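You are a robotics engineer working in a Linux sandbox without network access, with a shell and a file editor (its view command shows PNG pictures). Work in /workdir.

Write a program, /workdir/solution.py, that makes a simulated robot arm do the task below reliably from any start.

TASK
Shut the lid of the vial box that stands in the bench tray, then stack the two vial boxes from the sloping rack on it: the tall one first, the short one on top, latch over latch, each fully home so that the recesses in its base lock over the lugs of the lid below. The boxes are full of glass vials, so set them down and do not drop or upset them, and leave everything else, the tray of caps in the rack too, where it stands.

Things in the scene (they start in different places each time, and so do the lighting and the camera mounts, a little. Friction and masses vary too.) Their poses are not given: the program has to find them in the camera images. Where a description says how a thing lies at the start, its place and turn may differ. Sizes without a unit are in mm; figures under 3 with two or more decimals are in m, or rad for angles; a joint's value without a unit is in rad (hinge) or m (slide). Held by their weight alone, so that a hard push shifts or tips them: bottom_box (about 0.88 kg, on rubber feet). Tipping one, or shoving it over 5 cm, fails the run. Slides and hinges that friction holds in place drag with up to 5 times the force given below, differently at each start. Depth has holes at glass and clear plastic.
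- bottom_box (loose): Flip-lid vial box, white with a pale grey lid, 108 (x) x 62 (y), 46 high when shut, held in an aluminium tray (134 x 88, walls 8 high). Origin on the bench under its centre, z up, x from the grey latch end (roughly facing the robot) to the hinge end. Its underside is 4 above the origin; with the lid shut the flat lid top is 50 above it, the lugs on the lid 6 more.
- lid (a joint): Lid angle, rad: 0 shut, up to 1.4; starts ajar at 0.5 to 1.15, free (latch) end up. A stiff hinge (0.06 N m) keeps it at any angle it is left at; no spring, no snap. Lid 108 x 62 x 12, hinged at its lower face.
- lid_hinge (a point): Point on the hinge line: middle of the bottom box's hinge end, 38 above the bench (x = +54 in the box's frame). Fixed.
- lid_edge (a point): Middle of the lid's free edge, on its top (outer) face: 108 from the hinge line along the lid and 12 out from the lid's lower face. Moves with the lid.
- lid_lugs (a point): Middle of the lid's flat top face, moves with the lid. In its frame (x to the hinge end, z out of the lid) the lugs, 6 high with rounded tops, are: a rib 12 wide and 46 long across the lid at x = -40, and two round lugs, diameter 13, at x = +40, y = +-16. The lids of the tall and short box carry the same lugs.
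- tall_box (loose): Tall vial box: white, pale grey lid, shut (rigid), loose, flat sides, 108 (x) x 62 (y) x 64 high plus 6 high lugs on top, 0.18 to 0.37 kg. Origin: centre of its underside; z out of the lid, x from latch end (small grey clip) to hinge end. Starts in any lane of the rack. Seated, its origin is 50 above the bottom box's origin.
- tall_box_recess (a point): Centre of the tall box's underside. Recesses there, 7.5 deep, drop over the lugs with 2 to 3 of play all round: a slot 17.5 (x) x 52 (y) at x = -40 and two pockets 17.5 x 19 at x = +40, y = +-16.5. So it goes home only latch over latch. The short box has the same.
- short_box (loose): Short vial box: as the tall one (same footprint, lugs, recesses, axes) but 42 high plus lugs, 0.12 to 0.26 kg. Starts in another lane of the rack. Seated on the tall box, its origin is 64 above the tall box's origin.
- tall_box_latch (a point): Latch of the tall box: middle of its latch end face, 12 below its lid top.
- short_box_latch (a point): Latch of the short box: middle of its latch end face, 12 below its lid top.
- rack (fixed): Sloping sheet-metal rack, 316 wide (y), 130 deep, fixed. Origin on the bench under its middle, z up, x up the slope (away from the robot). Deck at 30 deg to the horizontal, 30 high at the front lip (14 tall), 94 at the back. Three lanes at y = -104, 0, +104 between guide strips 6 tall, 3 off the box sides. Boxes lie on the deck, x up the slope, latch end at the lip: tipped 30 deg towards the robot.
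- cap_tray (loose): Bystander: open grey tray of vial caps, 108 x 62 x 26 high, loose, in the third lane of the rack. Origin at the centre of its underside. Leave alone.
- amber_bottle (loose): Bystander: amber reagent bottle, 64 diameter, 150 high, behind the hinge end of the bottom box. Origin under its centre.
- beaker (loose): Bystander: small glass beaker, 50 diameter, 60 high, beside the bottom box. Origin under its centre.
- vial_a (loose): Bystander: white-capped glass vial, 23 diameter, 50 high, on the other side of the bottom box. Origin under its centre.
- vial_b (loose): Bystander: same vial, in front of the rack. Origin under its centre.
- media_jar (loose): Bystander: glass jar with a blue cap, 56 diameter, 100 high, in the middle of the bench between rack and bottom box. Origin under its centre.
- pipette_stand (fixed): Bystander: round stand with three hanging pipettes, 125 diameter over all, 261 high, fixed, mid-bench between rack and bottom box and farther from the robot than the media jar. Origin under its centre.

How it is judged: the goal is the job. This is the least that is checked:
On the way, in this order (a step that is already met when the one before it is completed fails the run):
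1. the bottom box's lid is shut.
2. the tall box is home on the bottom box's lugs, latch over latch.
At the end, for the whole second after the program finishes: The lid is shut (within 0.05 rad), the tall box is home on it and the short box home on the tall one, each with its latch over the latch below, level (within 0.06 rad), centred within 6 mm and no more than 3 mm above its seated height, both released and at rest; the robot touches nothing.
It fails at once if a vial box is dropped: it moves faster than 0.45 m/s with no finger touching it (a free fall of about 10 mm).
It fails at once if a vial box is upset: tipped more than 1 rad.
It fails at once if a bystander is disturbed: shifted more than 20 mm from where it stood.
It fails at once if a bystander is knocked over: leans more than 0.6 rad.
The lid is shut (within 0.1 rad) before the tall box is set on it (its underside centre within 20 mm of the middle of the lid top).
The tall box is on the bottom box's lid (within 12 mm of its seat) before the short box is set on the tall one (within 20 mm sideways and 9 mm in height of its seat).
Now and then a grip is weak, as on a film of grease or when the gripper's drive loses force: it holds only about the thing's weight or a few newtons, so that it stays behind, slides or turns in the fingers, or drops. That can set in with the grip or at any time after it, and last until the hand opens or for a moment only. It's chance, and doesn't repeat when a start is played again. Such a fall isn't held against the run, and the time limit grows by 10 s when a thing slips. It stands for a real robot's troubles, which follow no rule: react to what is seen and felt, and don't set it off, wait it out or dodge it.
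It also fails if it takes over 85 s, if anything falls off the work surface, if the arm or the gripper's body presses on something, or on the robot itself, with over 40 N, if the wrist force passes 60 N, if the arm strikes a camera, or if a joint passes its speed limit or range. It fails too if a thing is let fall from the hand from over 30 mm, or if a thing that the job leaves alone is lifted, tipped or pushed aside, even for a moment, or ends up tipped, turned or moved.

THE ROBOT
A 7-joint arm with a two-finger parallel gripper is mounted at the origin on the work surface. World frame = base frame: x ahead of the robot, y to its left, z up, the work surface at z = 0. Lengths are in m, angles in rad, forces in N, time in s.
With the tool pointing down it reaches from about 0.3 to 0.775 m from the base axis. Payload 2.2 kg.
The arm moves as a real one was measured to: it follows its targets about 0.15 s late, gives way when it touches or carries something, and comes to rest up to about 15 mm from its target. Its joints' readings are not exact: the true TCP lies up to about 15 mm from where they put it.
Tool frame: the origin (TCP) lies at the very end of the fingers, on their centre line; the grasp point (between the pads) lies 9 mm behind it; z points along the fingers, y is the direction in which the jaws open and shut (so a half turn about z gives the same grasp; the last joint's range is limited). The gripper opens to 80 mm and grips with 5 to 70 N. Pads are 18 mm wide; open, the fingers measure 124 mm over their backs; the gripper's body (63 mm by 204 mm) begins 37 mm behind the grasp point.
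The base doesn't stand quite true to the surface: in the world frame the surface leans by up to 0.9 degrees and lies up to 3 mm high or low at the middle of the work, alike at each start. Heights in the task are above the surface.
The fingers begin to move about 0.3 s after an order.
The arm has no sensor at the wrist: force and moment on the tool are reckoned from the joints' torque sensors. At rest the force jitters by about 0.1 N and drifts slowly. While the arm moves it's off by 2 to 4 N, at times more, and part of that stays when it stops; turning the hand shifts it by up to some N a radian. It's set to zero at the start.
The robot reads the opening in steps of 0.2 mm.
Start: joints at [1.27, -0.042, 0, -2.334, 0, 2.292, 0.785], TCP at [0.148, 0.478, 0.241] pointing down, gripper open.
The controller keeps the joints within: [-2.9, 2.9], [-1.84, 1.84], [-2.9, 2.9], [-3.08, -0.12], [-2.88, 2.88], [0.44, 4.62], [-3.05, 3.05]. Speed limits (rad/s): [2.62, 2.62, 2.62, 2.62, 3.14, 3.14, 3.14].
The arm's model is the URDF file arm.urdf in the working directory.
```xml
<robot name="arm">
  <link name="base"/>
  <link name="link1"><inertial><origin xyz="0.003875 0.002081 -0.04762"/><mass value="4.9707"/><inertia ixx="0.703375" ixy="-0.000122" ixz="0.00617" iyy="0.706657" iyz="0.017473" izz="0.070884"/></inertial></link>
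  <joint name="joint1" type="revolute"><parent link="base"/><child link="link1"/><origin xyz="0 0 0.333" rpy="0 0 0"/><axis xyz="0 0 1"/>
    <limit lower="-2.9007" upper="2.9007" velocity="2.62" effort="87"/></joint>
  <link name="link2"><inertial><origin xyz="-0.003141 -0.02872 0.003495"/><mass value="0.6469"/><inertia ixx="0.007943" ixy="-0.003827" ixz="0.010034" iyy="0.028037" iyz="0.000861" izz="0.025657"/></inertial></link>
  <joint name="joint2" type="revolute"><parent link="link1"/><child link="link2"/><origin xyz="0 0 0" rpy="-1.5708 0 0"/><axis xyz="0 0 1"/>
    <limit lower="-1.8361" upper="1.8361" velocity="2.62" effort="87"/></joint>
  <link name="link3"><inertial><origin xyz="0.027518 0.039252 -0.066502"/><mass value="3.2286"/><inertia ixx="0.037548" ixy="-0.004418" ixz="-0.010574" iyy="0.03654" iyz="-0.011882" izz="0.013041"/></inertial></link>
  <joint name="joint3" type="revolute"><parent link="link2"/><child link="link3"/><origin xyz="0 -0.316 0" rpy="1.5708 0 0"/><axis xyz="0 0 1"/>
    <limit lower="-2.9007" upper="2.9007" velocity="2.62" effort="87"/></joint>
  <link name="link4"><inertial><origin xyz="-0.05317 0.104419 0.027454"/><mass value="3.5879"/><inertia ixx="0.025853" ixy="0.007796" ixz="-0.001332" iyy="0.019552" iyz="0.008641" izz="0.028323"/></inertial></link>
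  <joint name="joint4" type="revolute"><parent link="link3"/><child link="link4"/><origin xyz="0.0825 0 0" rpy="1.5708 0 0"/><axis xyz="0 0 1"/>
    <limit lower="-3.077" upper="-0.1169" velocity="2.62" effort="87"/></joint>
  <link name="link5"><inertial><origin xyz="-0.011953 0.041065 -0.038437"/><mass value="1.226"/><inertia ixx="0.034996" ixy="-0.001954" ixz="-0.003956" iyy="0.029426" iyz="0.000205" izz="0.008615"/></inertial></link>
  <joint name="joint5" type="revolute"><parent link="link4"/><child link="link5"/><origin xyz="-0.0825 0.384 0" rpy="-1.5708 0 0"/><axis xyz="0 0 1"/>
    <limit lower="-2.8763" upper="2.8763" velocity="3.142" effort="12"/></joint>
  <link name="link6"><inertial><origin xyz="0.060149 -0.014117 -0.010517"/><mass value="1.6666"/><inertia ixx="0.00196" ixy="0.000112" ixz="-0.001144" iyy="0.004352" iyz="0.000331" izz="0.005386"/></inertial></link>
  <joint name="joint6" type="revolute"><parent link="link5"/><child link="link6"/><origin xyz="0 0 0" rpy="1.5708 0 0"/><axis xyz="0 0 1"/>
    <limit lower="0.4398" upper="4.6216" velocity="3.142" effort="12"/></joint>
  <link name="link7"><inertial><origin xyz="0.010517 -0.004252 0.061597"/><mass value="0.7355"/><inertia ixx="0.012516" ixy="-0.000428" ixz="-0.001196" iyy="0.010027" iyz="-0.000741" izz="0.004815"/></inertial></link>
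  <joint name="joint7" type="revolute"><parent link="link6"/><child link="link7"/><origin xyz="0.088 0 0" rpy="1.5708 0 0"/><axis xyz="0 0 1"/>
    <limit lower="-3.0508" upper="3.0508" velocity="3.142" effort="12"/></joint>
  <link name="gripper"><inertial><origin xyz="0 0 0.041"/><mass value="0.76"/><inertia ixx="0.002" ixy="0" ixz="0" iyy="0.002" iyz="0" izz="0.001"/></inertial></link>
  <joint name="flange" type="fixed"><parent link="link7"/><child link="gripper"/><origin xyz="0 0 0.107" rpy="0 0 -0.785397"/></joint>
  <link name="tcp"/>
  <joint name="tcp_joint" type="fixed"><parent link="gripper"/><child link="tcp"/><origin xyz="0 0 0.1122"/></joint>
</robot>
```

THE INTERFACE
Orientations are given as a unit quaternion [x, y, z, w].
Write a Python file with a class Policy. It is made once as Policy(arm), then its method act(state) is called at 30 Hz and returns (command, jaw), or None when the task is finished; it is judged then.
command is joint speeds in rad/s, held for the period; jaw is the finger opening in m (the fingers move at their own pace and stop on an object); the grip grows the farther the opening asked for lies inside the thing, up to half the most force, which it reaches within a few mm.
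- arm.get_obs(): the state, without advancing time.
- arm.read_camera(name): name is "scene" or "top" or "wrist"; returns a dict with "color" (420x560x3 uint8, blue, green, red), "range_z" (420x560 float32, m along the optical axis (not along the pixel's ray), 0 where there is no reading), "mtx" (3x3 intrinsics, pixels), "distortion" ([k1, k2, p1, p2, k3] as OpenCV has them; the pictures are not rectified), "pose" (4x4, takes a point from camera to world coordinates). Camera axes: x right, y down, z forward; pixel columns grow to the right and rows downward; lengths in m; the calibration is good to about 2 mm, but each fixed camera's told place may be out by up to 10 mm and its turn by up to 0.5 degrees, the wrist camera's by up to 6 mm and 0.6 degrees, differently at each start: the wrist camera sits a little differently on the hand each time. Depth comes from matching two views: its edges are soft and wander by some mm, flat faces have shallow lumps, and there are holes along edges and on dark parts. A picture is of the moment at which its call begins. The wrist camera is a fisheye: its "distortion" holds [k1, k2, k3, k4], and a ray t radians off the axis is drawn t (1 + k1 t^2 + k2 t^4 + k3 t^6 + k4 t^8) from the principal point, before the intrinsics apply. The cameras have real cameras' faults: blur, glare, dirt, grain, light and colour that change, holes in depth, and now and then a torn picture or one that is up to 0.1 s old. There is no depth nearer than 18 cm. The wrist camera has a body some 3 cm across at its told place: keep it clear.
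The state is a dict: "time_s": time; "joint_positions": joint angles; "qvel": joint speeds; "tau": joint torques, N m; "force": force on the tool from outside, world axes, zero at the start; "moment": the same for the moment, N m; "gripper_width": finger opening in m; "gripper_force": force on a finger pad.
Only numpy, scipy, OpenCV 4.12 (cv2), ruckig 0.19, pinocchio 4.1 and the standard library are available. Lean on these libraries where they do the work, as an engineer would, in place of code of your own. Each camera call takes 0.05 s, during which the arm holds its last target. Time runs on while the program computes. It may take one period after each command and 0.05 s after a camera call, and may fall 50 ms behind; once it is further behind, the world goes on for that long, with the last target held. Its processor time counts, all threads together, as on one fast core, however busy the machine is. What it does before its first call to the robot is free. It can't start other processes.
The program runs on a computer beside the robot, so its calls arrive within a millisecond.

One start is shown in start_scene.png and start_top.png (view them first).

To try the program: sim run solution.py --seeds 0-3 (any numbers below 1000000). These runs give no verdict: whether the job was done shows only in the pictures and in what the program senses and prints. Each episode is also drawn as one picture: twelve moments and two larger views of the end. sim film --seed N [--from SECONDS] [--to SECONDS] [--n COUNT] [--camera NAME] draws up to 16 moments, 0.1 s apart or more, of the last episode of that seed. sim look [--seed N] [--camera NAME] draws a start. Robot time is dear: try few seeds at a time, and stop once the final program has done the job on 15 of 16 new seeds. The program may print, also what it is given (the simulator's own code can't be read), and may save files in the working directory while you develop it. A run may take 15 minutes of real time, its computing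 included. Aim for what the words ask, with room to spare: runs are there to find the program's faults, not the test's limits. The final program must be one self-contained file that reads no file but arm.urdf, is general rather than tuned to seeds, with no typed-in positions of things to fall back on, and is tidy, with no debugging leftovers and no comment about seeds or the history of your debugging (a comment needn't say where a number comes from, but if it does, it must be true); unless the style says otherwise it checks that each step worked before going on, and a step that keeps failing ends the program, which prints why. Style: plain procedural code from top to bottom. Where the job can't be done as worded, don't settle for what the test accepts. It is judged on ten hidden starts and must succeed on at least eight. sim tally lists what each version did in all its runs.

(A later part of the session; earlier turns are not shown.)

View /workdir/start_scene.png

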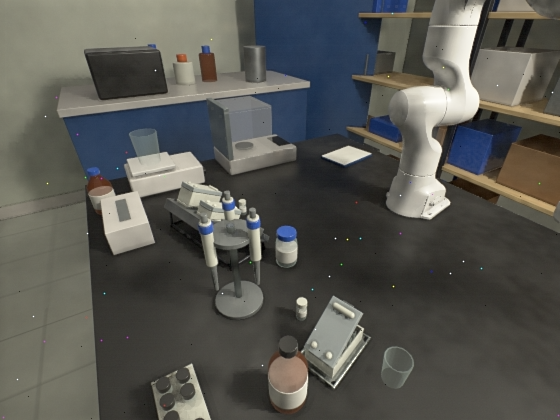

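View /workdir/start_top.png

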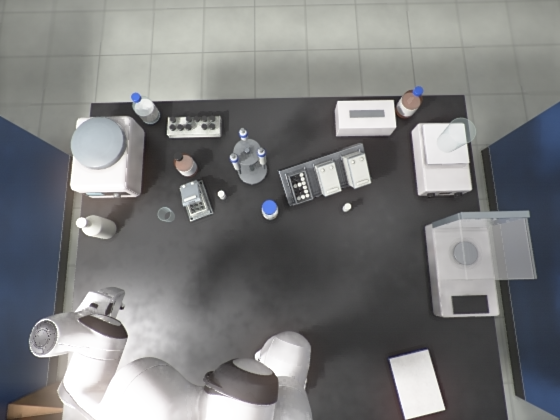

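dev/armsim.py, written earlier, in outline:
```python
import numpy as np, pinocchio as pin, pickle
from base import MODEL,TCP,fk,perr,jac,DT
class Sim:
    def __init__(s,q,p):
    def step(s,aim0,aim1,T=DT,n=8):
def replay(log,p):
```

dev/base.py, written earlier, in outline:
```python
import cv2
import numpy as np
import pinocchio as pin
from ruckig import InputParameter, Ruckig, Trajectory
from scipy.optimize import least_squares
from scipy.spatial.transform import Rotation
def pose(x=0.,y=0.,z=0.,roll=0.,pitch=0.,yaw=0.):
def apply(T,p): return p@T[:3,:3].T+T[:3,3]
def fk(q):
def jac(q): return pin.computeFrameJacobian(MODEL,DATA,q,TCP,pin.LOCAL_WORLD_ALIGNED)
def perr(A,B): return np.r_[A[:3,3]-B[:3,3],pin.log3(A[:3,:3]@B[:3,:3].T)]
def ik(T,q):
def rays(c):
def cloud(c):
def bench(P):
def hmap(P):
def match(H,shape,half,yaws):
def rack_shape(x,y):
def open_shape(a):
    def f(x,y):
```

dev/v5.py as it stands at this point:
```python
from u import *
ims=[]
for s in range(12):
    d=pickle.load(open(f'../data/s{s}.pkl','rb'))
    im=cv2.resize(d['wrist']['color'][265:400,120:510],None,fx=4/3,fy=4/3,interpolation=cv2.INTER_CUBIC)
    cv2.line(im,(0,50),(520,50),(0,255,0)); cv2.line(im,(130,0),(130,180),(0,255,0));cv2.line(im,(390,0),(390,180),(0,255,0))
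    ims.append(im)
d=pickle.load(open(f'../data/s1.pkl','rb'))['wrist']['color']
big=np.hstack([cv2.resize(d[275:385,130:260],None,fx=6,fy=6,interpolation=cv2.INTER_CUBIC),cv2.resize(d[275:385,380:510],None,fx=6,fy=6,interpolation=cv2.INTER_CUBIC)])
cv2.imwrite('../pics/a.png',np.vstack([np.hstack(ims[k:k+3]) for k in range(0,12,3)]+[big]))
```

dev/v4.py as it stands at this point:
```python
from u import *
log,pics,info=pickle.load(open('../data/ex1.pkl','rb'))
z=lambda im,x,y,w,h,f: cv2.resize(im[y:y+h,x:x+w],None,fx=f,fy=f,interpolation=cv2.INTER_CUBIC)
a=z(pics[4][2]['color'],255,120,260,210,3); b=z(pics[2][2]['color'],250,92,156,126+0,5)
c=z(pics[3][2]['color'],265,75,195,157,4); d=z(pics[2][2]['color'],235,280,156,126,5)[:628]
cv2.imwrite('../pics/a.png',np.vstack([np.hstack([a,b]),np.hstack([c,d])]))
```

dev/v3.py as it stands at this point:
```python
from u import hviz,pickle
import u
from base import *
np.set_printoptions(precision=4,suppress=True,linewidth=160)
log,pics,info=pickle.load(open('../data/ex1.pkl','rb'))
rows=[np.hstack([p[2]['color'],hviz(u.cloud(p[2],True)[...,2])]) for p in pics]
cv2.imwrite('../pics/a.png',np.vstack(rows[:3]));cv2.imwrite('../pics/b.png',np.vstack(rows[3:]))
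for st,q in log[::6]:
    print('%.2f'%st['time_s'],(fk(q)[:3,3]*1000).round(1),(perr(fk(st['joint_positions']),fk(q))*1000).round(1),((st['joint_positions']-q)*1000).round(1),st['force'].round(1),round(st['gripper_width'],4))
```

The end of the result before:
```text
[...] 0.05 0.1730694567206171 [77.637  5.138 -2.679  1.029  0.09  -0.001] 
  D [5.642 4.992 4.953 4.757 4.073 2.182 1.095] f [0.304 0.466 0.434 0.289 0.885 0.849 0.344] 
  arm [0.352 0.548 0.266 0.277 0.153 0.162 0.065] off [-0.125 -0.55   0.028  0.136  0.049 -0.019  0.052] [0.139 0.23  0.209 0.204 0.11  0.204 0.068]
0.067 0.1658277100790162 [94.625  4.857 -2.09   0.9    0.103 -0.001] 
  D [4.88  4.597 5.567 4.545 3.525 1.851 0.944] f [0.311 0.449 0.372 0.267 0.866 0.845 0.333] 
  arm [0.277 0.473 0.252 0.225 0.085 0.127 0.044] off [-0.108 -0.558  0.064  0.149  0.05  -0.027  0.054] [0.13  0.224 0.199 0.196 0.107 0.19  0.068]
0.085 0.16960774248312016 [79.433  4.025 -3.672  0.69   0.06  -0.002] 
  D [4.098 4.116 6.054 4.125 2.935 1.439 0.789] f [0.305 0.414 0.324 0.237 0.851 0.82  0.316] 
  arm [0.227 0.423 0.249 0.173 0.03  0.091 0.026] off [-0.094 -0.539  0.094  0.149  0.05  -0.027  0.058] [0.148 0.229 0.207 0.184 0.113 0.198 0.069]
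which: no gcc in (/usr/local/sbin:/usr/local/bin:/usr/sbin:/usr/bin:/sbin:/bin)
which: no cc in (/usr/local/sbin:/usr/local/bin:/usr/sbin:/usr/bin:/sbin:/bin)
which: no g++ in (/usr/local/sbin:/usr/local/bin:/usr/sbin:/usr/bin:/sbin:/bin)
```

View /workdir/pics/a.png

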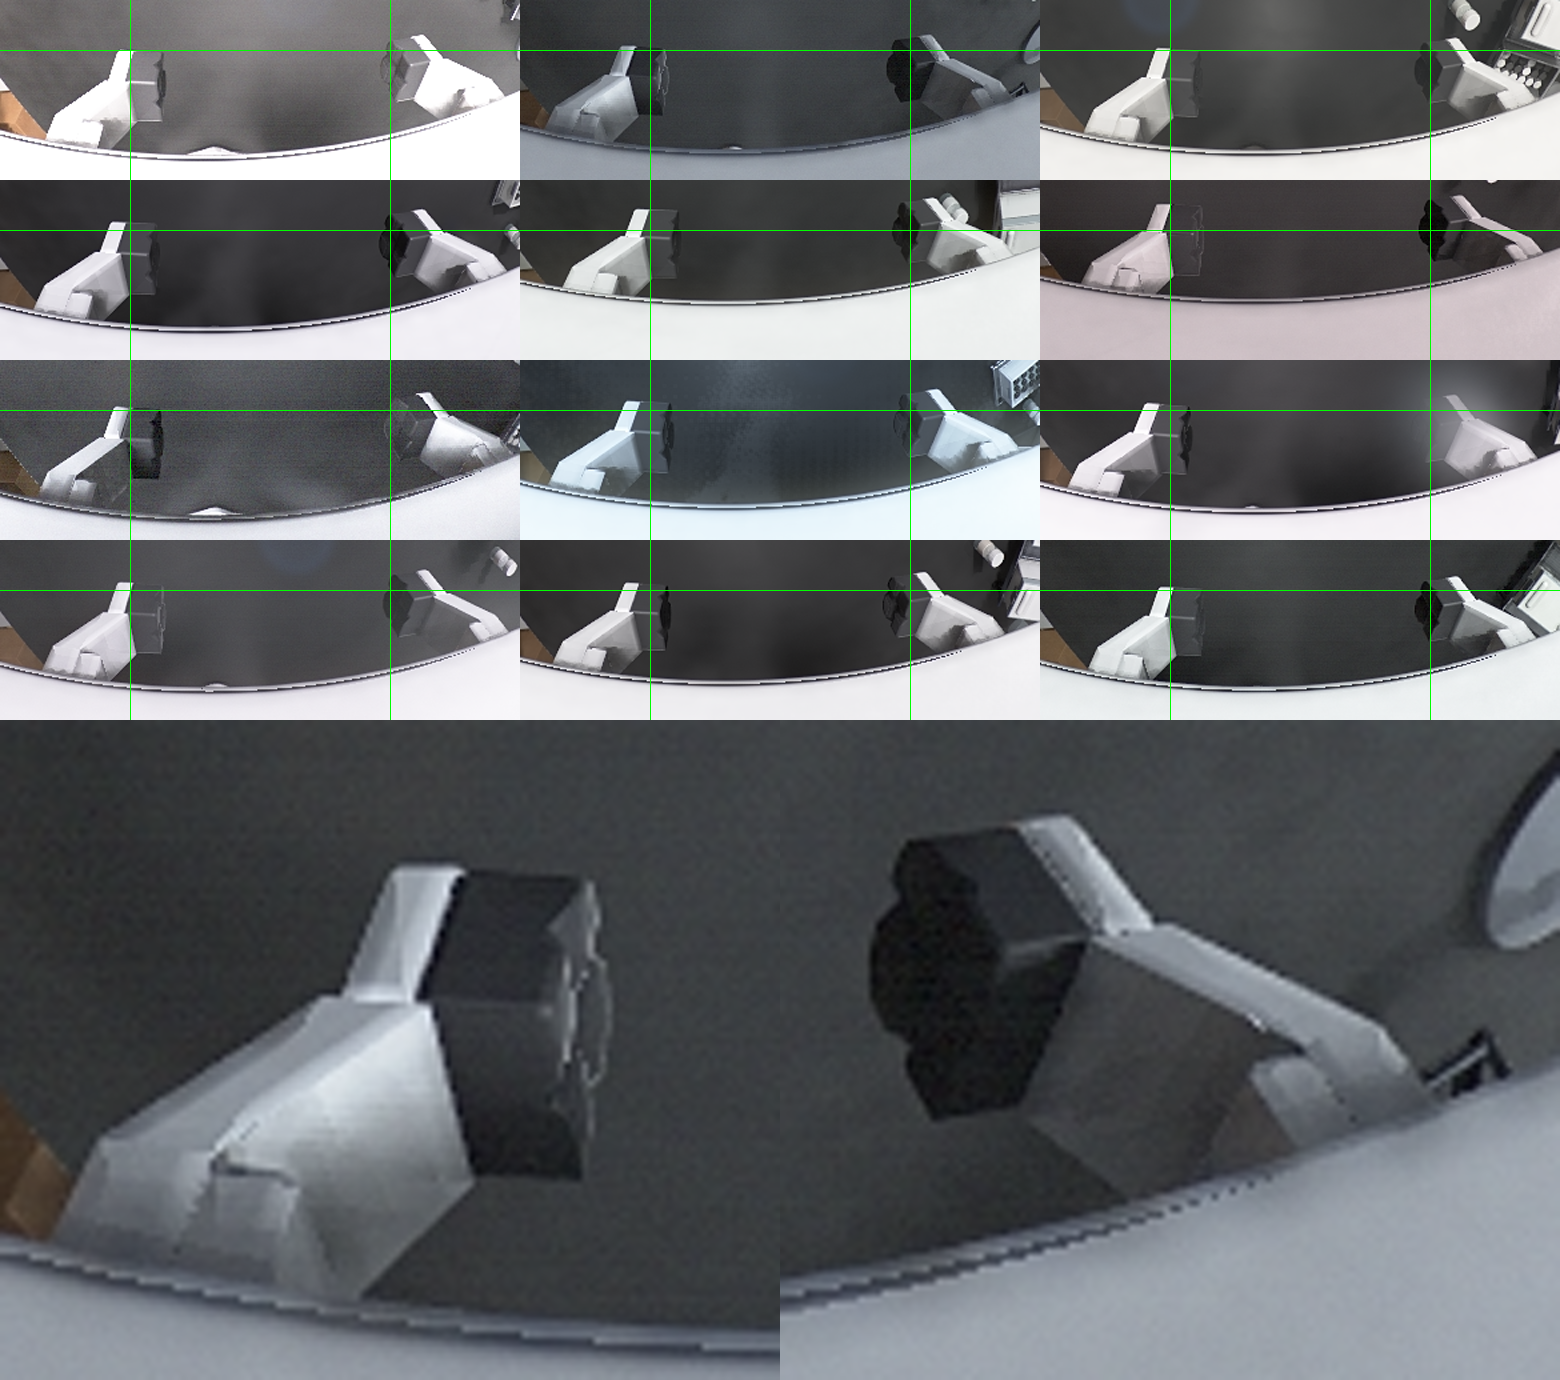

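```bash
cd /workdir/dev; cat > reg2.py <<'E'
from armsim import *
np.set_printoptions(precision=2,suppress=True,linewidth=160)
log,_,_=pickle.load(open('../data/ex1.pkl','rb'))
t=np.array([l[0]['time_s'] for l in log]);Q=np.array([l[0]['joint_positions'] for l in log]);A=np.array([l[1] for l in log])
V=np.gradient(Q,t,axis=0);Acc=np.gradient(V,t,axis=0)
Ad=np.stack([np.interp(t-0.017,t+DT,A[:,j]) for j in range(7)],1)
for kx in (200,400,750):
  out=[[[],[]] for j in range(7)]
  for k in range(2,len(t)-2):
    if np.abs(V[k]).max()>0.15 or np.abs(Acc[k]).max()>0.4: continue
    J=jac(Q[k]);e=Ad[k]-Q[k]
    tau=(np.diag(P0['Kq'])+J.T@np.diag([kx]*3+[15]*3)@J)@e-(np.diag(P0['Dq'])+J.T@np.diag(P0['Dx'])@J)@V[k]
    for j in range(7):
        if abs(V[k,j])>0.004: out[j][int(V[k,j]>0)].append(tau[j])
  print(kx)
  for j in range(7): print(j+1,[(len(o),np.percentile(o,[10,50,90])) if len(o) else None for o in out[j]])
E
python3 reg2.py
```

```text
200
1 [(44, array([-0.61, -0.5 , -0.43])), (50, array([-0.06, -0.01,  0.11]))]
2 [(31, array([-1.43, -1.14, -0.98])), (12, array([-0.73, -0.62, -0.44]))]
3 [(9, array([-0.57, -0.39, -0.35])), (4, array([0.7 , 0.71, 0.76]))]
4 [(38, array([-0.2 , -0.06,  0.02])), (37, array([0.28, 0.7 , 0.78]))]
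5 [(3, array([-0.68, -0.66, -0.61])), (9, array([0.82, 0.94, 0.96]))]
6 [(2, array([-1.19, -1.16, -1.13])), (10, array([0.67, 0.83, 0.86]))]
7 [(10, array([-0.52, -0.37, -0.34])), (27, array([0.57, 0.58, 0.58]))]
400
1 [(44, array([-0.88, -0.76, -0.63])), (50, array([0.15, 0.29, 0.41]))]
2 [(31, array([-2.21, -1.88, -1.4 ])), (12, array([-0.87, -0.72, -0.44]))]
3 [(9, array([-0.96, -0.67, -0.48])), (4, array([0.61, 0.62, 0.66]))]
4 [(38, array([-0.33, -0.14,  0.01])), (37, array([0.63, 1.28, 1.42]))]
5 [(3, array([-0.69, -0.66, -0.6 ])), (9, array([0.82, 0.9 , 0.92]))]
6 [(2, array([-1.2 , -1.18, -1.17])), (10, array([0.8 , 0.86, 0.99]))]
7 [(10, array([-0.52, -0.37, -0.34])), (27, array([0.57, 0.58, 0.58]))]
750
1 [(44, array([-1.32, -1.24, -0.98])), (50, array([0.52, 0.8 , 0.93]))]
2 [(31, array([-3.58, -3.18, -2.67])), (12, array([-1.16, -0.83, -0.44]))]
3 [(9, array([-1.64, -1.16, -0.69])), (4, array([0.44, 0.46, 0.49]))]
4 [(38, array([-0.57, -0.26,  0.07])), (37, array([1.35, 2.29, 2.55]))]
5 [(3, array([-0.69, -0.66, -0.6 ])), (9, array([0.82, 0.83, 0.88]))]
6 [(2, array([-1.32, -1.22, -1.13])), (10, array([0.92, 1.02, 1.23]))]
7 [(10, array([-0.52, -0.37, -0.34])), (27, array([0.57, 0.58, 0.58]))]
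```

```bash
cd /workdir/dev; cat > tune.py <<'E'
from armsim import *
from base import *
import sys
from multiprocessing import Pool
np.set_printoptions(precision=2,suppress=True,linewidth=160)
KQ=np.array([40,30,50,25,35,25,10.]);KX=np.array([400]*3+[15]*3,float);F=np.array([.53,.58,.65,.7,.78,1.,.47])
DOWN=pose(roll=np.pi)
def variants():
    b=dict(P0); b.update(Kx=KX,f=F,g=0.04,arm=np.array([.5,.5,.5,.5,.15,.15,.15]),Dq=P0['Dq']*1.4,delay=5)
    return [b,dict(b,f=F*0.7),dict(b,f=F*1.4),dict(b,Kx=P0['Kx'],f=F*[2,2,1.2,1.8,1,1.1,1]),dict(pickle.load(open('armp.pkl','rb')),delay=10)]
def run(a):
    c,p=a; fc,e0,kp,ki=c
    q=ik(pose(.45,.25,.25)@DOWN,np.array([.5,0,0,-2.3,0,2.3,.8])); s=Sim(q,p); aim=q.copy(); I=np.zeros(7); prev=q.copy(); pv=np.zeros(7);res=[];trk=[]
    T=fk(q)
    for T1,dur in ((pose(.5,-.2,.2,yaw=.3)@DOWN,2.),(pose(.5,-.2,.1,yaw=.3)@DOWN,1.),(pose(.502,-.203,.1,yaw=.32)@DOWN,.3),(pose(.6,.2,.15,yaw=-.4,pitch=-.5)@DOWN,2.2),(pose(.62,.2,.12,yaw=-.4,pitch=-.5)@DOWN,.7)):
        n=int(dur/DT); d=perr(T1,T); es=[]
        for i in range(1,n+31):
            u=min(1,i/n);u=10*u**3-15*u**4+6*u**5
            R=T.copy();R[:3,3]+=d[:3]*u;R[:3,:3]=pin.exp3(d[3:]*u)@T[:3,:3]
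            r=ik(R,prev); v=(r-prev)/DT; e=prev-s.q; acc=(v-pv)/DT; pv=v; prev=r
            J=jac(r);K=np.diag(KQ)+J.T@(KX[:,None]*J)
            M=pin.crba(MODEL,DATA,r); M=np.triu(M)+np.triu(M,1).T+np.diag([.4]*4+[.1]*3)
            I+=ki*DT*np.clip(e,-.01,.01)
            new=r+0.12*v+np.linalg.solve(K,fc*F*np.tanh((e+0.15*v)/e0)+M@acc)+kp*e+I
            s.step(aim,new);aim=new
            es.append(perr(fk(s.q),fk(r)))
        es=np.array(es)*1000;T=T1
        res.append([np.linalg.norm(es[n+k,:3]) for k in (6,15,29)]+[np.linalg.norm(es[n+k,3:]) for k in (6,15,29)]+[np.linalg.norm(es[:n,:3],axis=1).max(),np.linalg.norm(es[-8:,:3].std(0))])
    return np.array(res).max(0)
if __name__=='__main__':
  for c in [(0,1,0,3),(.8,.002,0,2),(.8,.002,.5,3),(.8,.004,.5,3),(.6,.002,.5,3),(.8,.002,1,4),(1,.004,1,4),(.8,.001,0.5,3),(.7,.003,1,6)]:
    with Pool(4) as P: r=np.array(P.map(run,[(c,p) for p in variants()]))
    print(c);print(r)
E
OMP_NUM_THREADS=1 python3 tune.py
```

```text
(0, 1, 0, 3)
[[ 8.23  6.63  4.16 33.11 26.42 17.12 15.96  0.86]
 [ 5.56  3.45  3.43 19.24 12.69  5.94 15.68  0.63]
 [16.38 15.15 10.94 54.44 45.82 35.84 25.    1.06]
 [12.78 12.12  8.58 47.29 41.96 33.7  17.39  1.09]
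 [ 8.54  7.38  4.98 33.03 26.92 23.1  16.06  0.93]]
(0.8, 0.002, 0, 2)
[[ 3.52  2.27  1.32 12.1   8.01  3.21 12.51  0.29]
 [ 3.14  2.13  1.18 10.14  5.45  2.88 11.31  0.15]
 [ 4.94  2.71  1.69 19.79 15.91 10.82 14.1   0.24]
 [ 6.13  2.8   1.8  14.54 12.25  4.85 11.16  0.21]
 [ 3.78  2.08  1.48 14.02 13.9  11.99 12.86  0.27]]
(0.8, 0.002, 0.5, 3)
[[ 1.95  1.5   1.15  6.66  3.51  2.54  9.49  0.1 ]
 [ 1.82  1.07  0.67  4.86  3.17  2.    8.17  0.07]
 [ 2.08  2.15  1.23 13.81 10.79  4.97 11.01  0.26]
 [ 1.63  1.51  1.48  6.89  5.18  2.51  7.71  0.07]
 [ 2.46  1.43  0.83 12.45  9.62  4.29 10.07  0.23]]
(0.8, 0.004, 0.5, 3)
[[ 2.26  1.73  1.16  7.4   4.84  3.32  9.61  0.13]
 [ 2.1   1.43  0.81  6.03  3.78  2.63  8.34  0.12]
 [ 2.21  2.11  1.24 14.61 12.36  6.33 11.12  0.19]
 [ 1.66  1.77  1.07 11.6   6.83  3.87  7.67  0.23]
 [ 2.35  1.42  0.85 13.41  9.23  3.53 10.18  0.11]]
(0.6, 0.002, 0.5, 3)
[[ 2.09  1.56  1.26  8.74  5.73  3.11 10.23  0.12]
 [ 2.01  1.57  0.86  5.43  3.45  2.18  9.07  0.15]
 [ 2.16  2.12  1.68 15.83 14.77  8.74 11.81  0.36]
 [ 1.78  1.6   1.46 13.93  8.67  3.93  8.56  0.1 ]
 [ 2.04  1.81  1.   12.27 12.13  5.63 10.71  0.2 ]]
(0.8, 0.002, 1, 4)
[[1.84 0.95 0.62 4.44 3.21 2.01 6.75 0.07]
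 [1.02 0.68 0.61 2.22 2.15 1.8  5.49 0.07]
 [2.01 2.03 0.8  7.4  4.43 3.02 8.25 0.19]
 [1.24 1.66 0.85 3.96 3.8  2.22 5.91 0.17]
 [1.8  1.25 0.58 9.96 5.08 2.38 7.46 0.45]]
(1, 0.004, 1, 4)
[[1.51 1.23 0.75 4.37 3.3  2.32 6.11 0.07]
 [1.17 0.91 0.49 2.95 2.54 1.85 4.71 0.12]
 [1.85 1.54 1.09 7.49 4.76 3.55 7.67 0.06]
 [1.58 1.63 0.94 4.35 3.54 2.43 5.72 0.08]
 [1.61 1.25 0.66 7.67 5.57 3.22 6.94 0.58]]
(0.8, 0.001, 0.5, 3)
[[ 1.81  1.45  1.02  6.47  2.83  1.78  9.43  0.16]
 [ 1.86  0.82  0.6   4.14  2.76  1.79  8.08  0.06]
 [ 2.04  2.12  1.21 11.9   8.54  4.82 10.94  0.26]
 [ 1.65  1.43  1.43  7.29  4.69  2.58  7.73  0.1 ]
 [ 2.62  1.59  0.59 12.19 10.38  5.15 10.05  0.25]]
(0.7, 0.003, 1, 6)
[[2.28 0.65 0.44 2.67 1.77 1.68 6.82 0.06]
 [1.17 0.51 0.37 3.12 1.95 1.28 5.43 0.09]
 [2.17 1.56 0.99 4.22 3.44 2.79 8.65 0.2 ]
 [1.14 0.89 0.79 6.18 3.33 1.97 5.85 0.08]
 [1.95 1.2  0.31 7.57 5.22 3.58 8.84 0.31]]
```

```bash
cd /workdir/dev; cat > tri.py <<'E'
from base import *
import pickle
np.set_printoptions(precision=2,suppress=True,linewidth=160)
d=pickle.load(open('../data/s1.pkl','rb')); c=d['wrist']; TC=inv(fk(d['st']['joint_positions']))@c['pose']
obs={'A':[(-1,.04,206.7,299.1),(1,.04,418.7,291.6),(-1,0,298.6,301),(1,0,340.6,298.6)],
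'B':[(-1,.04,195.4,299.1),(1,.04,427.6,290.4),(-1,0,286.6,300.6),(1,0,351.6,298.2)],
'C':[(-1,.04,187.2,320.7),(1,.04,441.7,308.2),(-1,0,288.6,324.2),(1,0,360.6,320.8)],
'D':[(-1,.04,198.7,321.2),(1,.04,432.9,310.6),(-1,0,300.6,324.2),(1,0,349,322.2)],
'C2':[(-1,.04,183.2,320.7),(1,.04,445.4,308.4),(-1,0,284.6,324.6),(1,0,364.6,320.6)],
'E':[(-1,.04,146.2,344.6),(1,.04,480.4,326.2),(-1,0,256.6,355)]}
def res(x):
    T=pose(*x[:3])@TC@pose(0,0,0,*x[3:6]); r=[]
    for k,(n,o) in enumerate(obs.items()):
        v=x[6+3*k:9+3*k]
        for s,w,a,b in o:
            p=apply(inv(T),np.array([[v[0],s*(v[1]+w+0.00025*(w==0)),v[2]]]))
            r+=list(cv2.fisheye.projectPoints(p[None],np.zeros(3),np.zeros(3),c['mtx'],np.array(c['distortion']))[0].ravel()-(a,b))
    return np.r_[r,(x[6]-.0088)*1e4,x[8]*1e4,x[3:6]/0.006]
r=least_squares(res,np.r_[np.zeros(6),np.tile([.009,.01,-.01],6)])
print(r.x[:6]*1000,r.x[6:].reshape(-1,3)*1000,r.fun)
E
python3 tri.py
```

```text
[ 1.53  3.63  2.6  -0.   -1.67  3.17] [[  8.8    9.02   0.  ]
 [  8.98  14.11  -0.29]
 [  9.43  13.86 -15.45]
 [  8.84   9.26 -14.96]
 [  9.81  15.36 -16.11]
 [ 11.35  24.84 -32.86]] [ 0.29  0.01  0.09  0.09 -0.05 -0.4   0.2   0.31  0.42 -0.57 -0.03  0.2   0.07  0.29  0.5   0.09 -0.19 -0.24  0.02  0.62  0.06  0.11 -0.11 -0.43 -0.2   0.47
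 -0.04  0.07  0.03  0.06 -0.13 -0.6  -0.31 -0.19 -0.24  0.15  0.17  0.23  0.04 -0.19 -0.42 -0.12 -0.56 -0.67  0.15  0.66 -0.    0.   -0.   -0.28  0.53]
```

```bash
cd /workdir/dev; cat > vis.py <<'E'
from base import *
RNG=np.random.default_rng(0)
def polyline(corners, step=0.003):
    """Rows of (point, direction) along a chain of straight edges."""
    rows=[]
    for a,b in zip(np.array(corners)[:-1],np.array(corners)[1:]):
        length=np.linalg.norm(b-a); n=max(1,round(length/step))
        rows+=[np.r_[a+(b-a)*(i+0.5)/n,(b-a)/length] for i in range(n)]
    return np.array(rows)
def rectangle(x,y,step=0.006): return polyline([(x,y,0),(x,-y,0),(-x,-y,0),(-x,y,0),(x,y,0)],step)
def arc(x,y,r,a0,a1,n): return polyline([(x+r*np.cos(a),y+r*np.sin(a),0) for a in np.linspace(a0,a1,n+1)],1)
ROUND=np.vstack([arc(0.04,y,0.0065,0,2*np.pi,16) for y in (-0.016,0.016)])
RIB=np.vstack([arc(-0.04,0.017,0.006,0,np.pi,6),arc(-0.04,-0.017,0.006,np.pi,2*np.pi,6),polyline([(-0.034,-0.017,0),(-0.034,0.017,0)],0.004)])
PLAIN=np.vstack([rectangle(0.054,0.031,0.004),ROUND,RIB])
PANEL=np.vstack([PLAIN,rectangle(0.051,0.028)])
def fingers(width):
    out=np.array([(0.0088,0.0092,-0.015),(0.0088,0.009,0),(0.009,0.0141,0),(0.0094,0.0139,-0.0155),(0.0098,0.0154,-0.0161),(0.0114,0.0248,-0.0329)])+(0,width/2,0)
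    return np.vstack([polyline(out*(1,s,1),0.0015) for s in (-1,1)])
def project(pic,p):
    r=np.hypot(p[...,0],p[...,1])+1e-9; t=np.arctan2(r,p[...,2]); k=pic['distortion']; t2=t*t
    s=t*(1+t2*(k[0]+t2*(k[1]+t2*(k[2]+t2*k[3]))))/r; K=pic['mtx']
    return np.stack([K[0,0]*s*p[...,0]+K[0,2],K[1,1]*s*p[...,1]+K[1,2]],-1).astype(np.float32)
def edge_field(color,blur):
    im=cv2.GaussianBlur(np.sqrt(color.astype(np.float32)+10),(0,0),blur)
    gx,gy=cv2.Sobel(im,-1,1,0),cv2.Sobel(im,-1,0,1); one=np.ones((1,3),np.float32)
    xx,xy,yy=(cv2.transform(a,one) for a in (gx*gx,gx*gy,gy*gy))
    e=xx+yy; n=int(6*blur)+7
    level=cv2.blur(e,(n,n))+4*np.median(e[::4,::4])+0.1/blur**2
    return cv2.merge([xx/level,xy/level,yy/level])
def fit_edges(pic,edges,guess,spread,blurs=(3,1.6,0.8),n=400):
    spread=np.array(spread,float); mean=np.zeros(6); cov=np.eye(6)
    def place(d):
        T=np.tile(np.eye(4),(len(d),1,1)); T[:,:3,:3]=Rotation.from_rotvec(d[:,3:]*spread[3:]).as_matrix(); T[:,:3,3]=d[:,:3]*spread[:3]
        return guess@T
    pts=np.c_[edges[:,:3],np.ones(len(edges))].astype(np.float32)
    for blur in blurs:
        field=edge_field(pic['color'],blur); T=place(mean[None])[0]
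        t=project(pic,apply(T,edges[:,:3]+1e-3*edges[:,3:]))-project(pic,apply(T,edges[:,:3])); t/=np.linalg.norm(t,axis=1,keepdims=True)
        w=np.c_[t[:,1]**2,-2*t[:,0]*t[:,1],t[:,0]**2]
        for _ in range(5):
            d=RNG.multivariate_normal(mean,cov,n)
            uv=project(pic,pts@place(d)[:,:3].transpose(0,2,1).astype(np.float32))
            s=np.einsum('ijk,jk->ij',cv2.remap(field,uv,None,cv2.INTER_LINEAR),w)
            score=np.sqrt(np.maximum(s,0)).mean(1)
            best=np.argsort(0.003*(d*d).sum(1)-score)[:n//12]
            step=d[best]-mean; mean=d[best].mean(0); cov=0.2*cov+0.8*step.T@step/len(best)
    return place(mean[None])[0],float(score[best].mean())
def draw(pic,edges,T,im=None,f=3,col=(0,0,255)):
    if im is None: im=cv2.resize(pic['color'],None,fx=f,fy=f,interpolation=cv2.INTER_CUBIC)
    for u in project(pic,apply(T,edges[:,:3])): cv2.circle(im,tuple(((u+.5)*f-.5).round().astype(int)),1,col,-1)
    return im
def fit_plane(p):
    c=p.mean(0); n=np.linalg.svd(p-c,full_matrices=False)[2][2]
    return c,n*np.sign(n[2])
def find_lid(points,guess,reach=0.045,tilt=0.4):
    p=apply(inv(guess),points); p=p[(np.abs(p)<np.array([0.054,0.031,0.01])+reach).all(1)]
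    found=[]
    for _ in range(4):
        if len(p)<300: break
        tri=p[RNG.integers(len(p),size=(600,3))]; n=np.cross(tri[:,1]-tri[:,0],tri[:,2]-tri[:,0]); n/=np.linalg.norm(n,axis=1,keepdims=True)+1e-12
        some=p[RNG.integers(len(p),size=1000)]
        votes=(np.abs(some@n.T-(tri[:,0]*n).sum(1))<0.0015).sum(0)*(np.abs(n[:,2])>np.cos(tilt))
        c,n=tri[votes.argmax(),0],n[votes.argmax()]
        for _ in range(3):
            c,n=fit_plane(p[np.abs((p-c)@n)<0.002])
        F=pose(*c); F[:3,:3]=pin.Quaternion.FromTwoVectors(np.array([0,0,1.]),n).matrix()
        f=apply(inv(F),p); on=np.abs(f[:,2])<0.0025
        ij=np.clip((f[on,:2]/0.002+150).round().astype(int),0,299); m=np.zeros((300,300),np.uint8); m[ij[:,1],ij[:,0]]=1
        m=cv2.morphologyEx(m,cv2.MORPH_CLOSE,np.ones((3,3)))
        for cnt in cv2.findContours(m,cv2.RETR_EXTERNAL,cv2.CHAIN_APPROX_SIMPLE)[0]:
            (x,y),(a,b),deg=cv2.minAreaRect(cnt)
            if a<b: a,b,deg=b,a,deg+90
            err=np.hypot(a*0.002-0.108,b*0.002-0.062)
            if err<0.016 and cv2.contourArea(cnt)>0.7*a*b:
                L=F@pose((x-150)*0.002,(y-150)*0.002,yaw=np.radians((deg+90)%180-90))
                found.append((np.linalg.norm(L[:3,3]),guess@L,a*2,b*2))
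        p=p[~on]
    return min(found,key=lambda f:f[0])[1:] if found else None
E
cat > v6.py <<'E'
from vis import *
import pickle,time
np.set_printoptions(precision=2,suppress=True,linewidth=160)
ims=[];R=[]
for s in range(12):
    d=pickle.load(open(f'../data/s{s}.pkl','rb')); c=d['wrist']; TC=inv(fk(d['st']['joint_positions']))@c['pose']
    o=[]
    for k in range(3):
        t=time.time();T,sc=fit_edges(c,fingers(0.08),inv(TC),[.004]*3+[.005]*3,blurs=(5,2.5,1.2,0.8)); o.append(np.r_[perr(inv(T),TC)*1000,sc])
    print(s,o[0],np.ptp(o,axis=0),round(time.time()-t,2));R.append(o[0])
    ims.append(cv2.resize(draw(c,fingers(.08),T,f=2)[530:800,240:1020],None,fx=2/3,fy=2/3,interpolation=cv2.INTER_AREA))
print(np.mean(R,0))
cv2.imwrite('../pics/a.png',np.vstack([np.hstack(ims[k:k+3]) for k in range(0,12,3)]))
log,pics,(Rk,B,lanes)=pickle.load(open('../data/ex1.pkl','rb'))
L=sorted(lanes,key=lambda l:-l[0]); ims=[]
G={'b0':B@pose(0.054,0,0.038,pitch=0.95)@pose(-0.054,0,0.012),'t0':L[0][1]@pose(z=0.064),'s0':L[1][1]@pose(z=0.042)}
def six(T): return np.r_[T[:3,3],pin.rpy.matrixToRpy(T[:3,:3])]*1000
for name,st,*cs in pics:
  for c in cs[:2]:
    if name in G:
        t=time.time();Ld,a,b=find_lid(cloud(c),G[name]); print(name,'guess',six(G[name]),'depth',six(Ld),a,b,round(time.time()-t,2)); g=Ld
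    elif name=='t1': g=last
    else: continue
    E=PLAIN if name[0]=='b' else PANEL
    for k in range(2):
        T,sc=fit_edges(c,E,inv(c['pose'])@g,[.002,.002,.001,.007,.007,.02] if name!='t1' else [.003,.003,.003,.015,.015,.015]); print('   ',name,six(c['pose']@T),sc)
    if name=='t0': last=c['pose']@T
  if name in G or name=='t1': ims.append(draw(c,E,T)[150:1000,700:1400])
cv2.imwrite('../pics/b.png',np.vstack([np.hstack(ims[:2]),np.hstack(ims[2:])]))
E
python3 v6.py
```

View /workdir/pics/a.png

View /workdir/pics/b.png

```text
0 [ 2.24 -2.64  4.   -4.84 -1.86  4.85  2.  ] [0.04 0.06 0.01 0.33 0.35 0.33 0.  ] 0.1
1 [ 1.36  3.61  3.23 -1.93 -1.07  3.82  1.88] [0.03 0.03 0.03 0.18 0.43 0.17 0.  ] 0.12
2 [ 3.52 -0.99  1.8   4.24 -0.39 -3.13  1.82] [0.03 0.05 0.01 0.1  0.13 0.34 0.  ] 0.14
3 [-1.26 -0.53  4.63  0.5  -3.42  3.02  2.  ] [0.03 0.04 0.01 0.22 0.22 0.26 0.  ] 0.1
4 [-1.59 -0.49 -2.39 -2.31 -2.46  4.38  1.85] [0.02 0.02 0.   0.15 0.12 0.14 0.  ] 0.24
5 [-4.4  -1.7  -0.3   4.53 -5.33 -2.77  1.9 ] [0.04 0.07 0.01 0.35 0.29 0.36 0.  ] 0.11
6 [-0.8  -1.57  6.68  2.54 -4.88  6.17  1.84] [0.03 0.04 0.03 0.28 0.41 0.25 0.  ] 0.13
7 [-1.25  1.89  3.58  2.11  0.16  5.21  1.99] [0.01 0.   0.01 0.07 0.14 0.03 0.  ] 0.1
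8 [ 0.65  2.32  3.94  7.71 -4.74 -3.01  1.94] [0.04 0.09 0.04 0.67 0.62 0.4  0.  ] 0.11
9 [-0.23 -2.68  4.51  2.46 -8.64 -0.24  1.97] [0.05 0.11 0.01 0.51 0.21 0.66 0.  ] 0.13
10 [ 3.11  3.25 -0.05 -2.31 -4.63  3.96  1.99] [0.04 0.07 0.07 0.31 0.62 0.41 0.  ] 0.11
11 [ 4.01 -1.32  0.92  7.92 -3.86 -2.22  1.98] [0.03 0.04 0.01 0.22 0.2  0.26 0.  ] 0.09
[ 0.45 -0.07  2.55  1.72 -3.43  1.67  1.93]
b0 guess [ 461.99  377.17   88.9     0.    950.   -150.  ] depth [475.43 369.75  90.18  -1.04 889.38 -60.93] 112.48443603515625 62.23347091674805 0.28
    b0 [474.71 369.52  89.62  14.17 888.8  -47.83] 1.4427030086517334
    b0 [474.71 369.52  89.58  12.32 889.24 -48.78] 1.4418249130249023
b0 guess [ 461.99  377.17   88.9     0.    950.   -150.  ] depth [475.78 369.92  89.68 -12.47 891.32 -74.42] 113.15589141845703 62.662574768066406 0.04
    b0 [474.73 369.49  89.33  11.41 888.51 -48.17] 1.441051959991455
    b0 [474.72 369.5   89.4   10.45 888.84 -49.61] 1.4408817291259766
t0 guess [ 460.43  -89.95  112.43    0.   -523.6   160.  ] depth [ 472.02 -100.49  116.51  -44.04 -531.54  131.98] 110.69877624511719 63.9809684753418 0.05
    t0 [ 471.8   -99.72  117.64  -39.23 -527.71  128.28] 1.1682552099227905
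    t0 [ 471.93  -99.77  117.43  -38.83 -531.42  129.57] 1.1630054712295532
t0 guess [ 460.43  -89.95  112.43    0.   -523.6   160.  ] depth [ 471.8  -100.92  116.39  -36.52 -532.02  118.86] 110.8578872680664 63.95922088623047 0.04
    t0 [ 471.55  -99.76  117.94  -40.63 -531.61  128.95] 1.1660228967666626
    t0 [ 471.69  -99.79  117.83  -38.09 -528.91  131.53] 1.1674426794052124
    t1 [ 470.31 -100.18  117.4   -41.79 -530.33  129.26] 1.1873960494995117
    t1 [ 470.31 -100.19  117.41  -41.41 -530.35  129.22] 1.1874313354492188
    t1 [ 470.32 -100.18  117.39  -42.56 -530.12  129.59] 1.1886602640151978
    t1 [ 470.31 -100.18  117.4   -41.76 -530.47  129.79] 1.1885839700698853
s0 guess [ 487.86 -190.86   93.37    0.   -523.6   160.  ] depth [ 490.68 -204.6    97.38  -58.92 -522.72  159.97] 110.0 64.0 0.1
    s0 [ 489.88 -204.58   98.55  -36.16 -526.88  119.08] 1.212654948234558
    s0 [ 489.82 -204.56   98.69  -36.39 -525.52  120.64] 1.2136402130126953
s0 guess [ 487.86 -190.86   93.37    0.   -523.6   160.  ] depth [ 490.   -204.63   96.96  -40.08 -524.17  121.54] 110.20547485351562 63.2315559387207 0.05
    s0 [ 489.96 -204.56   98.5   -36.12 -524.1   117.81] 1.204861044883728
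    s0 [ 489.78 -204.56   98.72  -35.11 -524.79  118.72] 1.209525227546692
```

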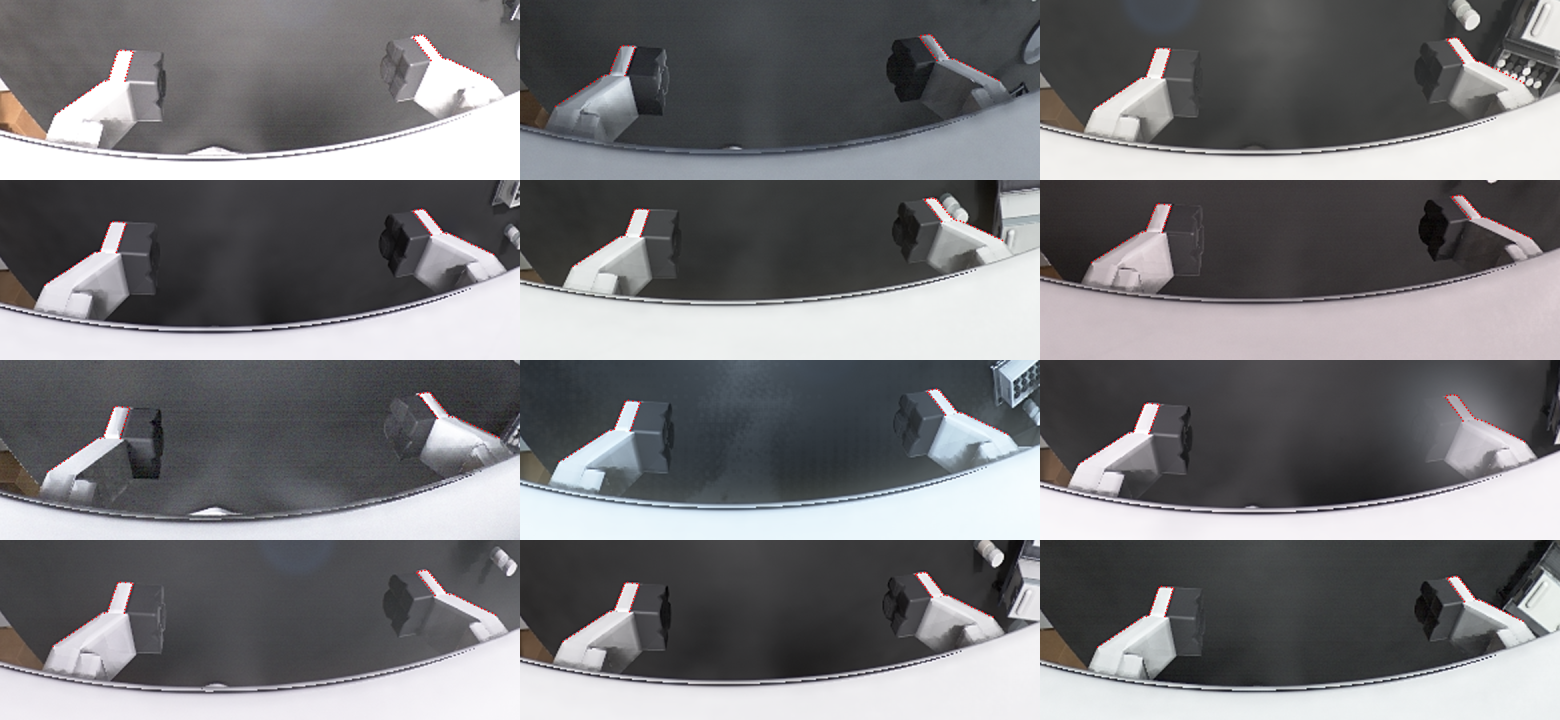

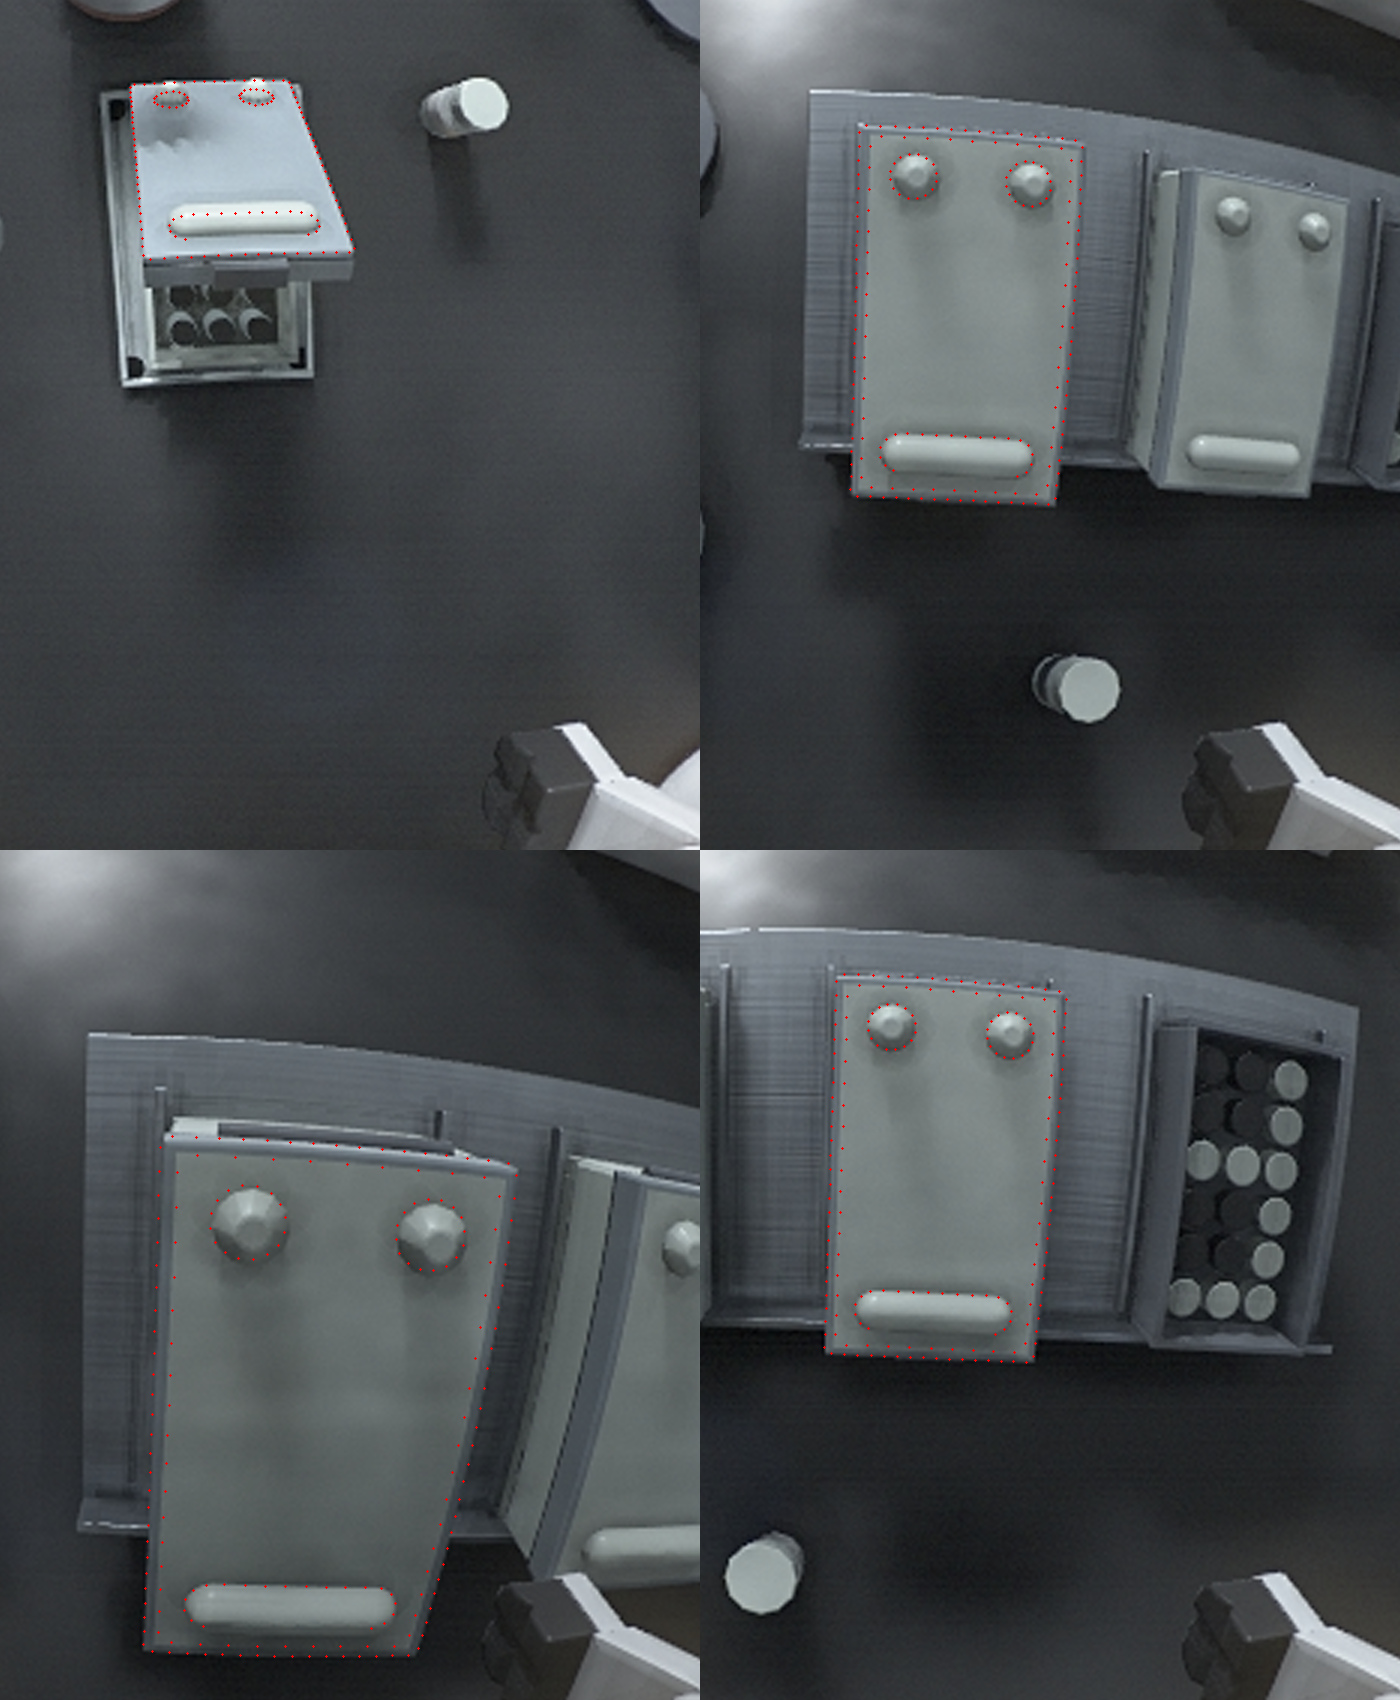

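```bash
cd /workdir/dev; cat > v7.py <<'E'
from vis import *
import pickle,time
np.set_printoptions(precision=2,suppress=True,linewidth=160)
log,pics,(Rk,B,lanes)=pickle.load(open('../data/ex1.pkl','rb'))
c=pics[4][2]; g=pose(.4703,-.1002,.1174,-.0418,-.530,.1295)
for ins in (0.0015,0.002,0.0025,0.003):
  for z in (0,0.0005):
    E=np.vstack([PLAIN,rectangle(0.054-ins,0.031-ins)+[0,0,z,0,0,0]])
    T,sc=fit_edges(c,E,inv(c['pose'])@g,[.002]*3+[.01]*3,blurs=(1.6,0.8,0.8)); print(ins,z,perr(c['pose']@T,g)*1000,sc)
T,sc=fit_edges(c,np.vstack([PLAIN,rectangle(.052,.029)]),inv(c['pose'])@g,[.002]*3+[.01]*3,blurs=(1.6,0.8,0.8))
X,Y=np.meshgrid(np.arange(-65,65,.1),np.arange(-40,40,.1)); uv=project(c,apply(T,np.stack([X,Y,0*X],-1)/1000))
im=cv2.remap(c['color'],uv,None,cv2.INTER_CUBIC); im=cv2.convertScaleAbs(im,alpha=1.6)
for u in np.vstack([PLAIN,rectangle(.052,.029)]): cv2.circle(im,(round(u[0]*1e4+650),round(u[1]*1e4+400)),2,(0,0,255),-1)
cv2.imwrite('../pics/a.png',im)
E
python3 v7.py
```

View /workdir/pics/a.png

```text
0.0015 0 [ 0.37 -0.38 -0.83  7.18 13.6  -0.18] 1.3263697624206543
0.0015 0.0005 [ 0.36 -0.39 -0.78  8.01 15.29  0.24] 1.3420435190200806
0.002 0 [-0.39 -0.45 -1.52  2.95 -3.01 -3.4 ] 1.3744044303894043
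0.002 0.0005 [-0.36 -0.45 -1.55  4.16 -2.27 -2.58] 1.390008568763733
0.0025 0 [-0.43 -0.32 -0.94  2.44 -8.17 -1.87] 1.300368070602417
0.0025 0.0005 [-0.38 -0.3  -1.07  1.54 -5.22 -2.46] 1.317712664604187
0.003 0 [ 0.01  0.02 -0.01 -0.75 -0.31 -0.6 ] 1.187667727470398
0.003 0.0005 [ 0.    0.01  0.02 -0.36 -1.27 -0.67] 1.215240240097046
```

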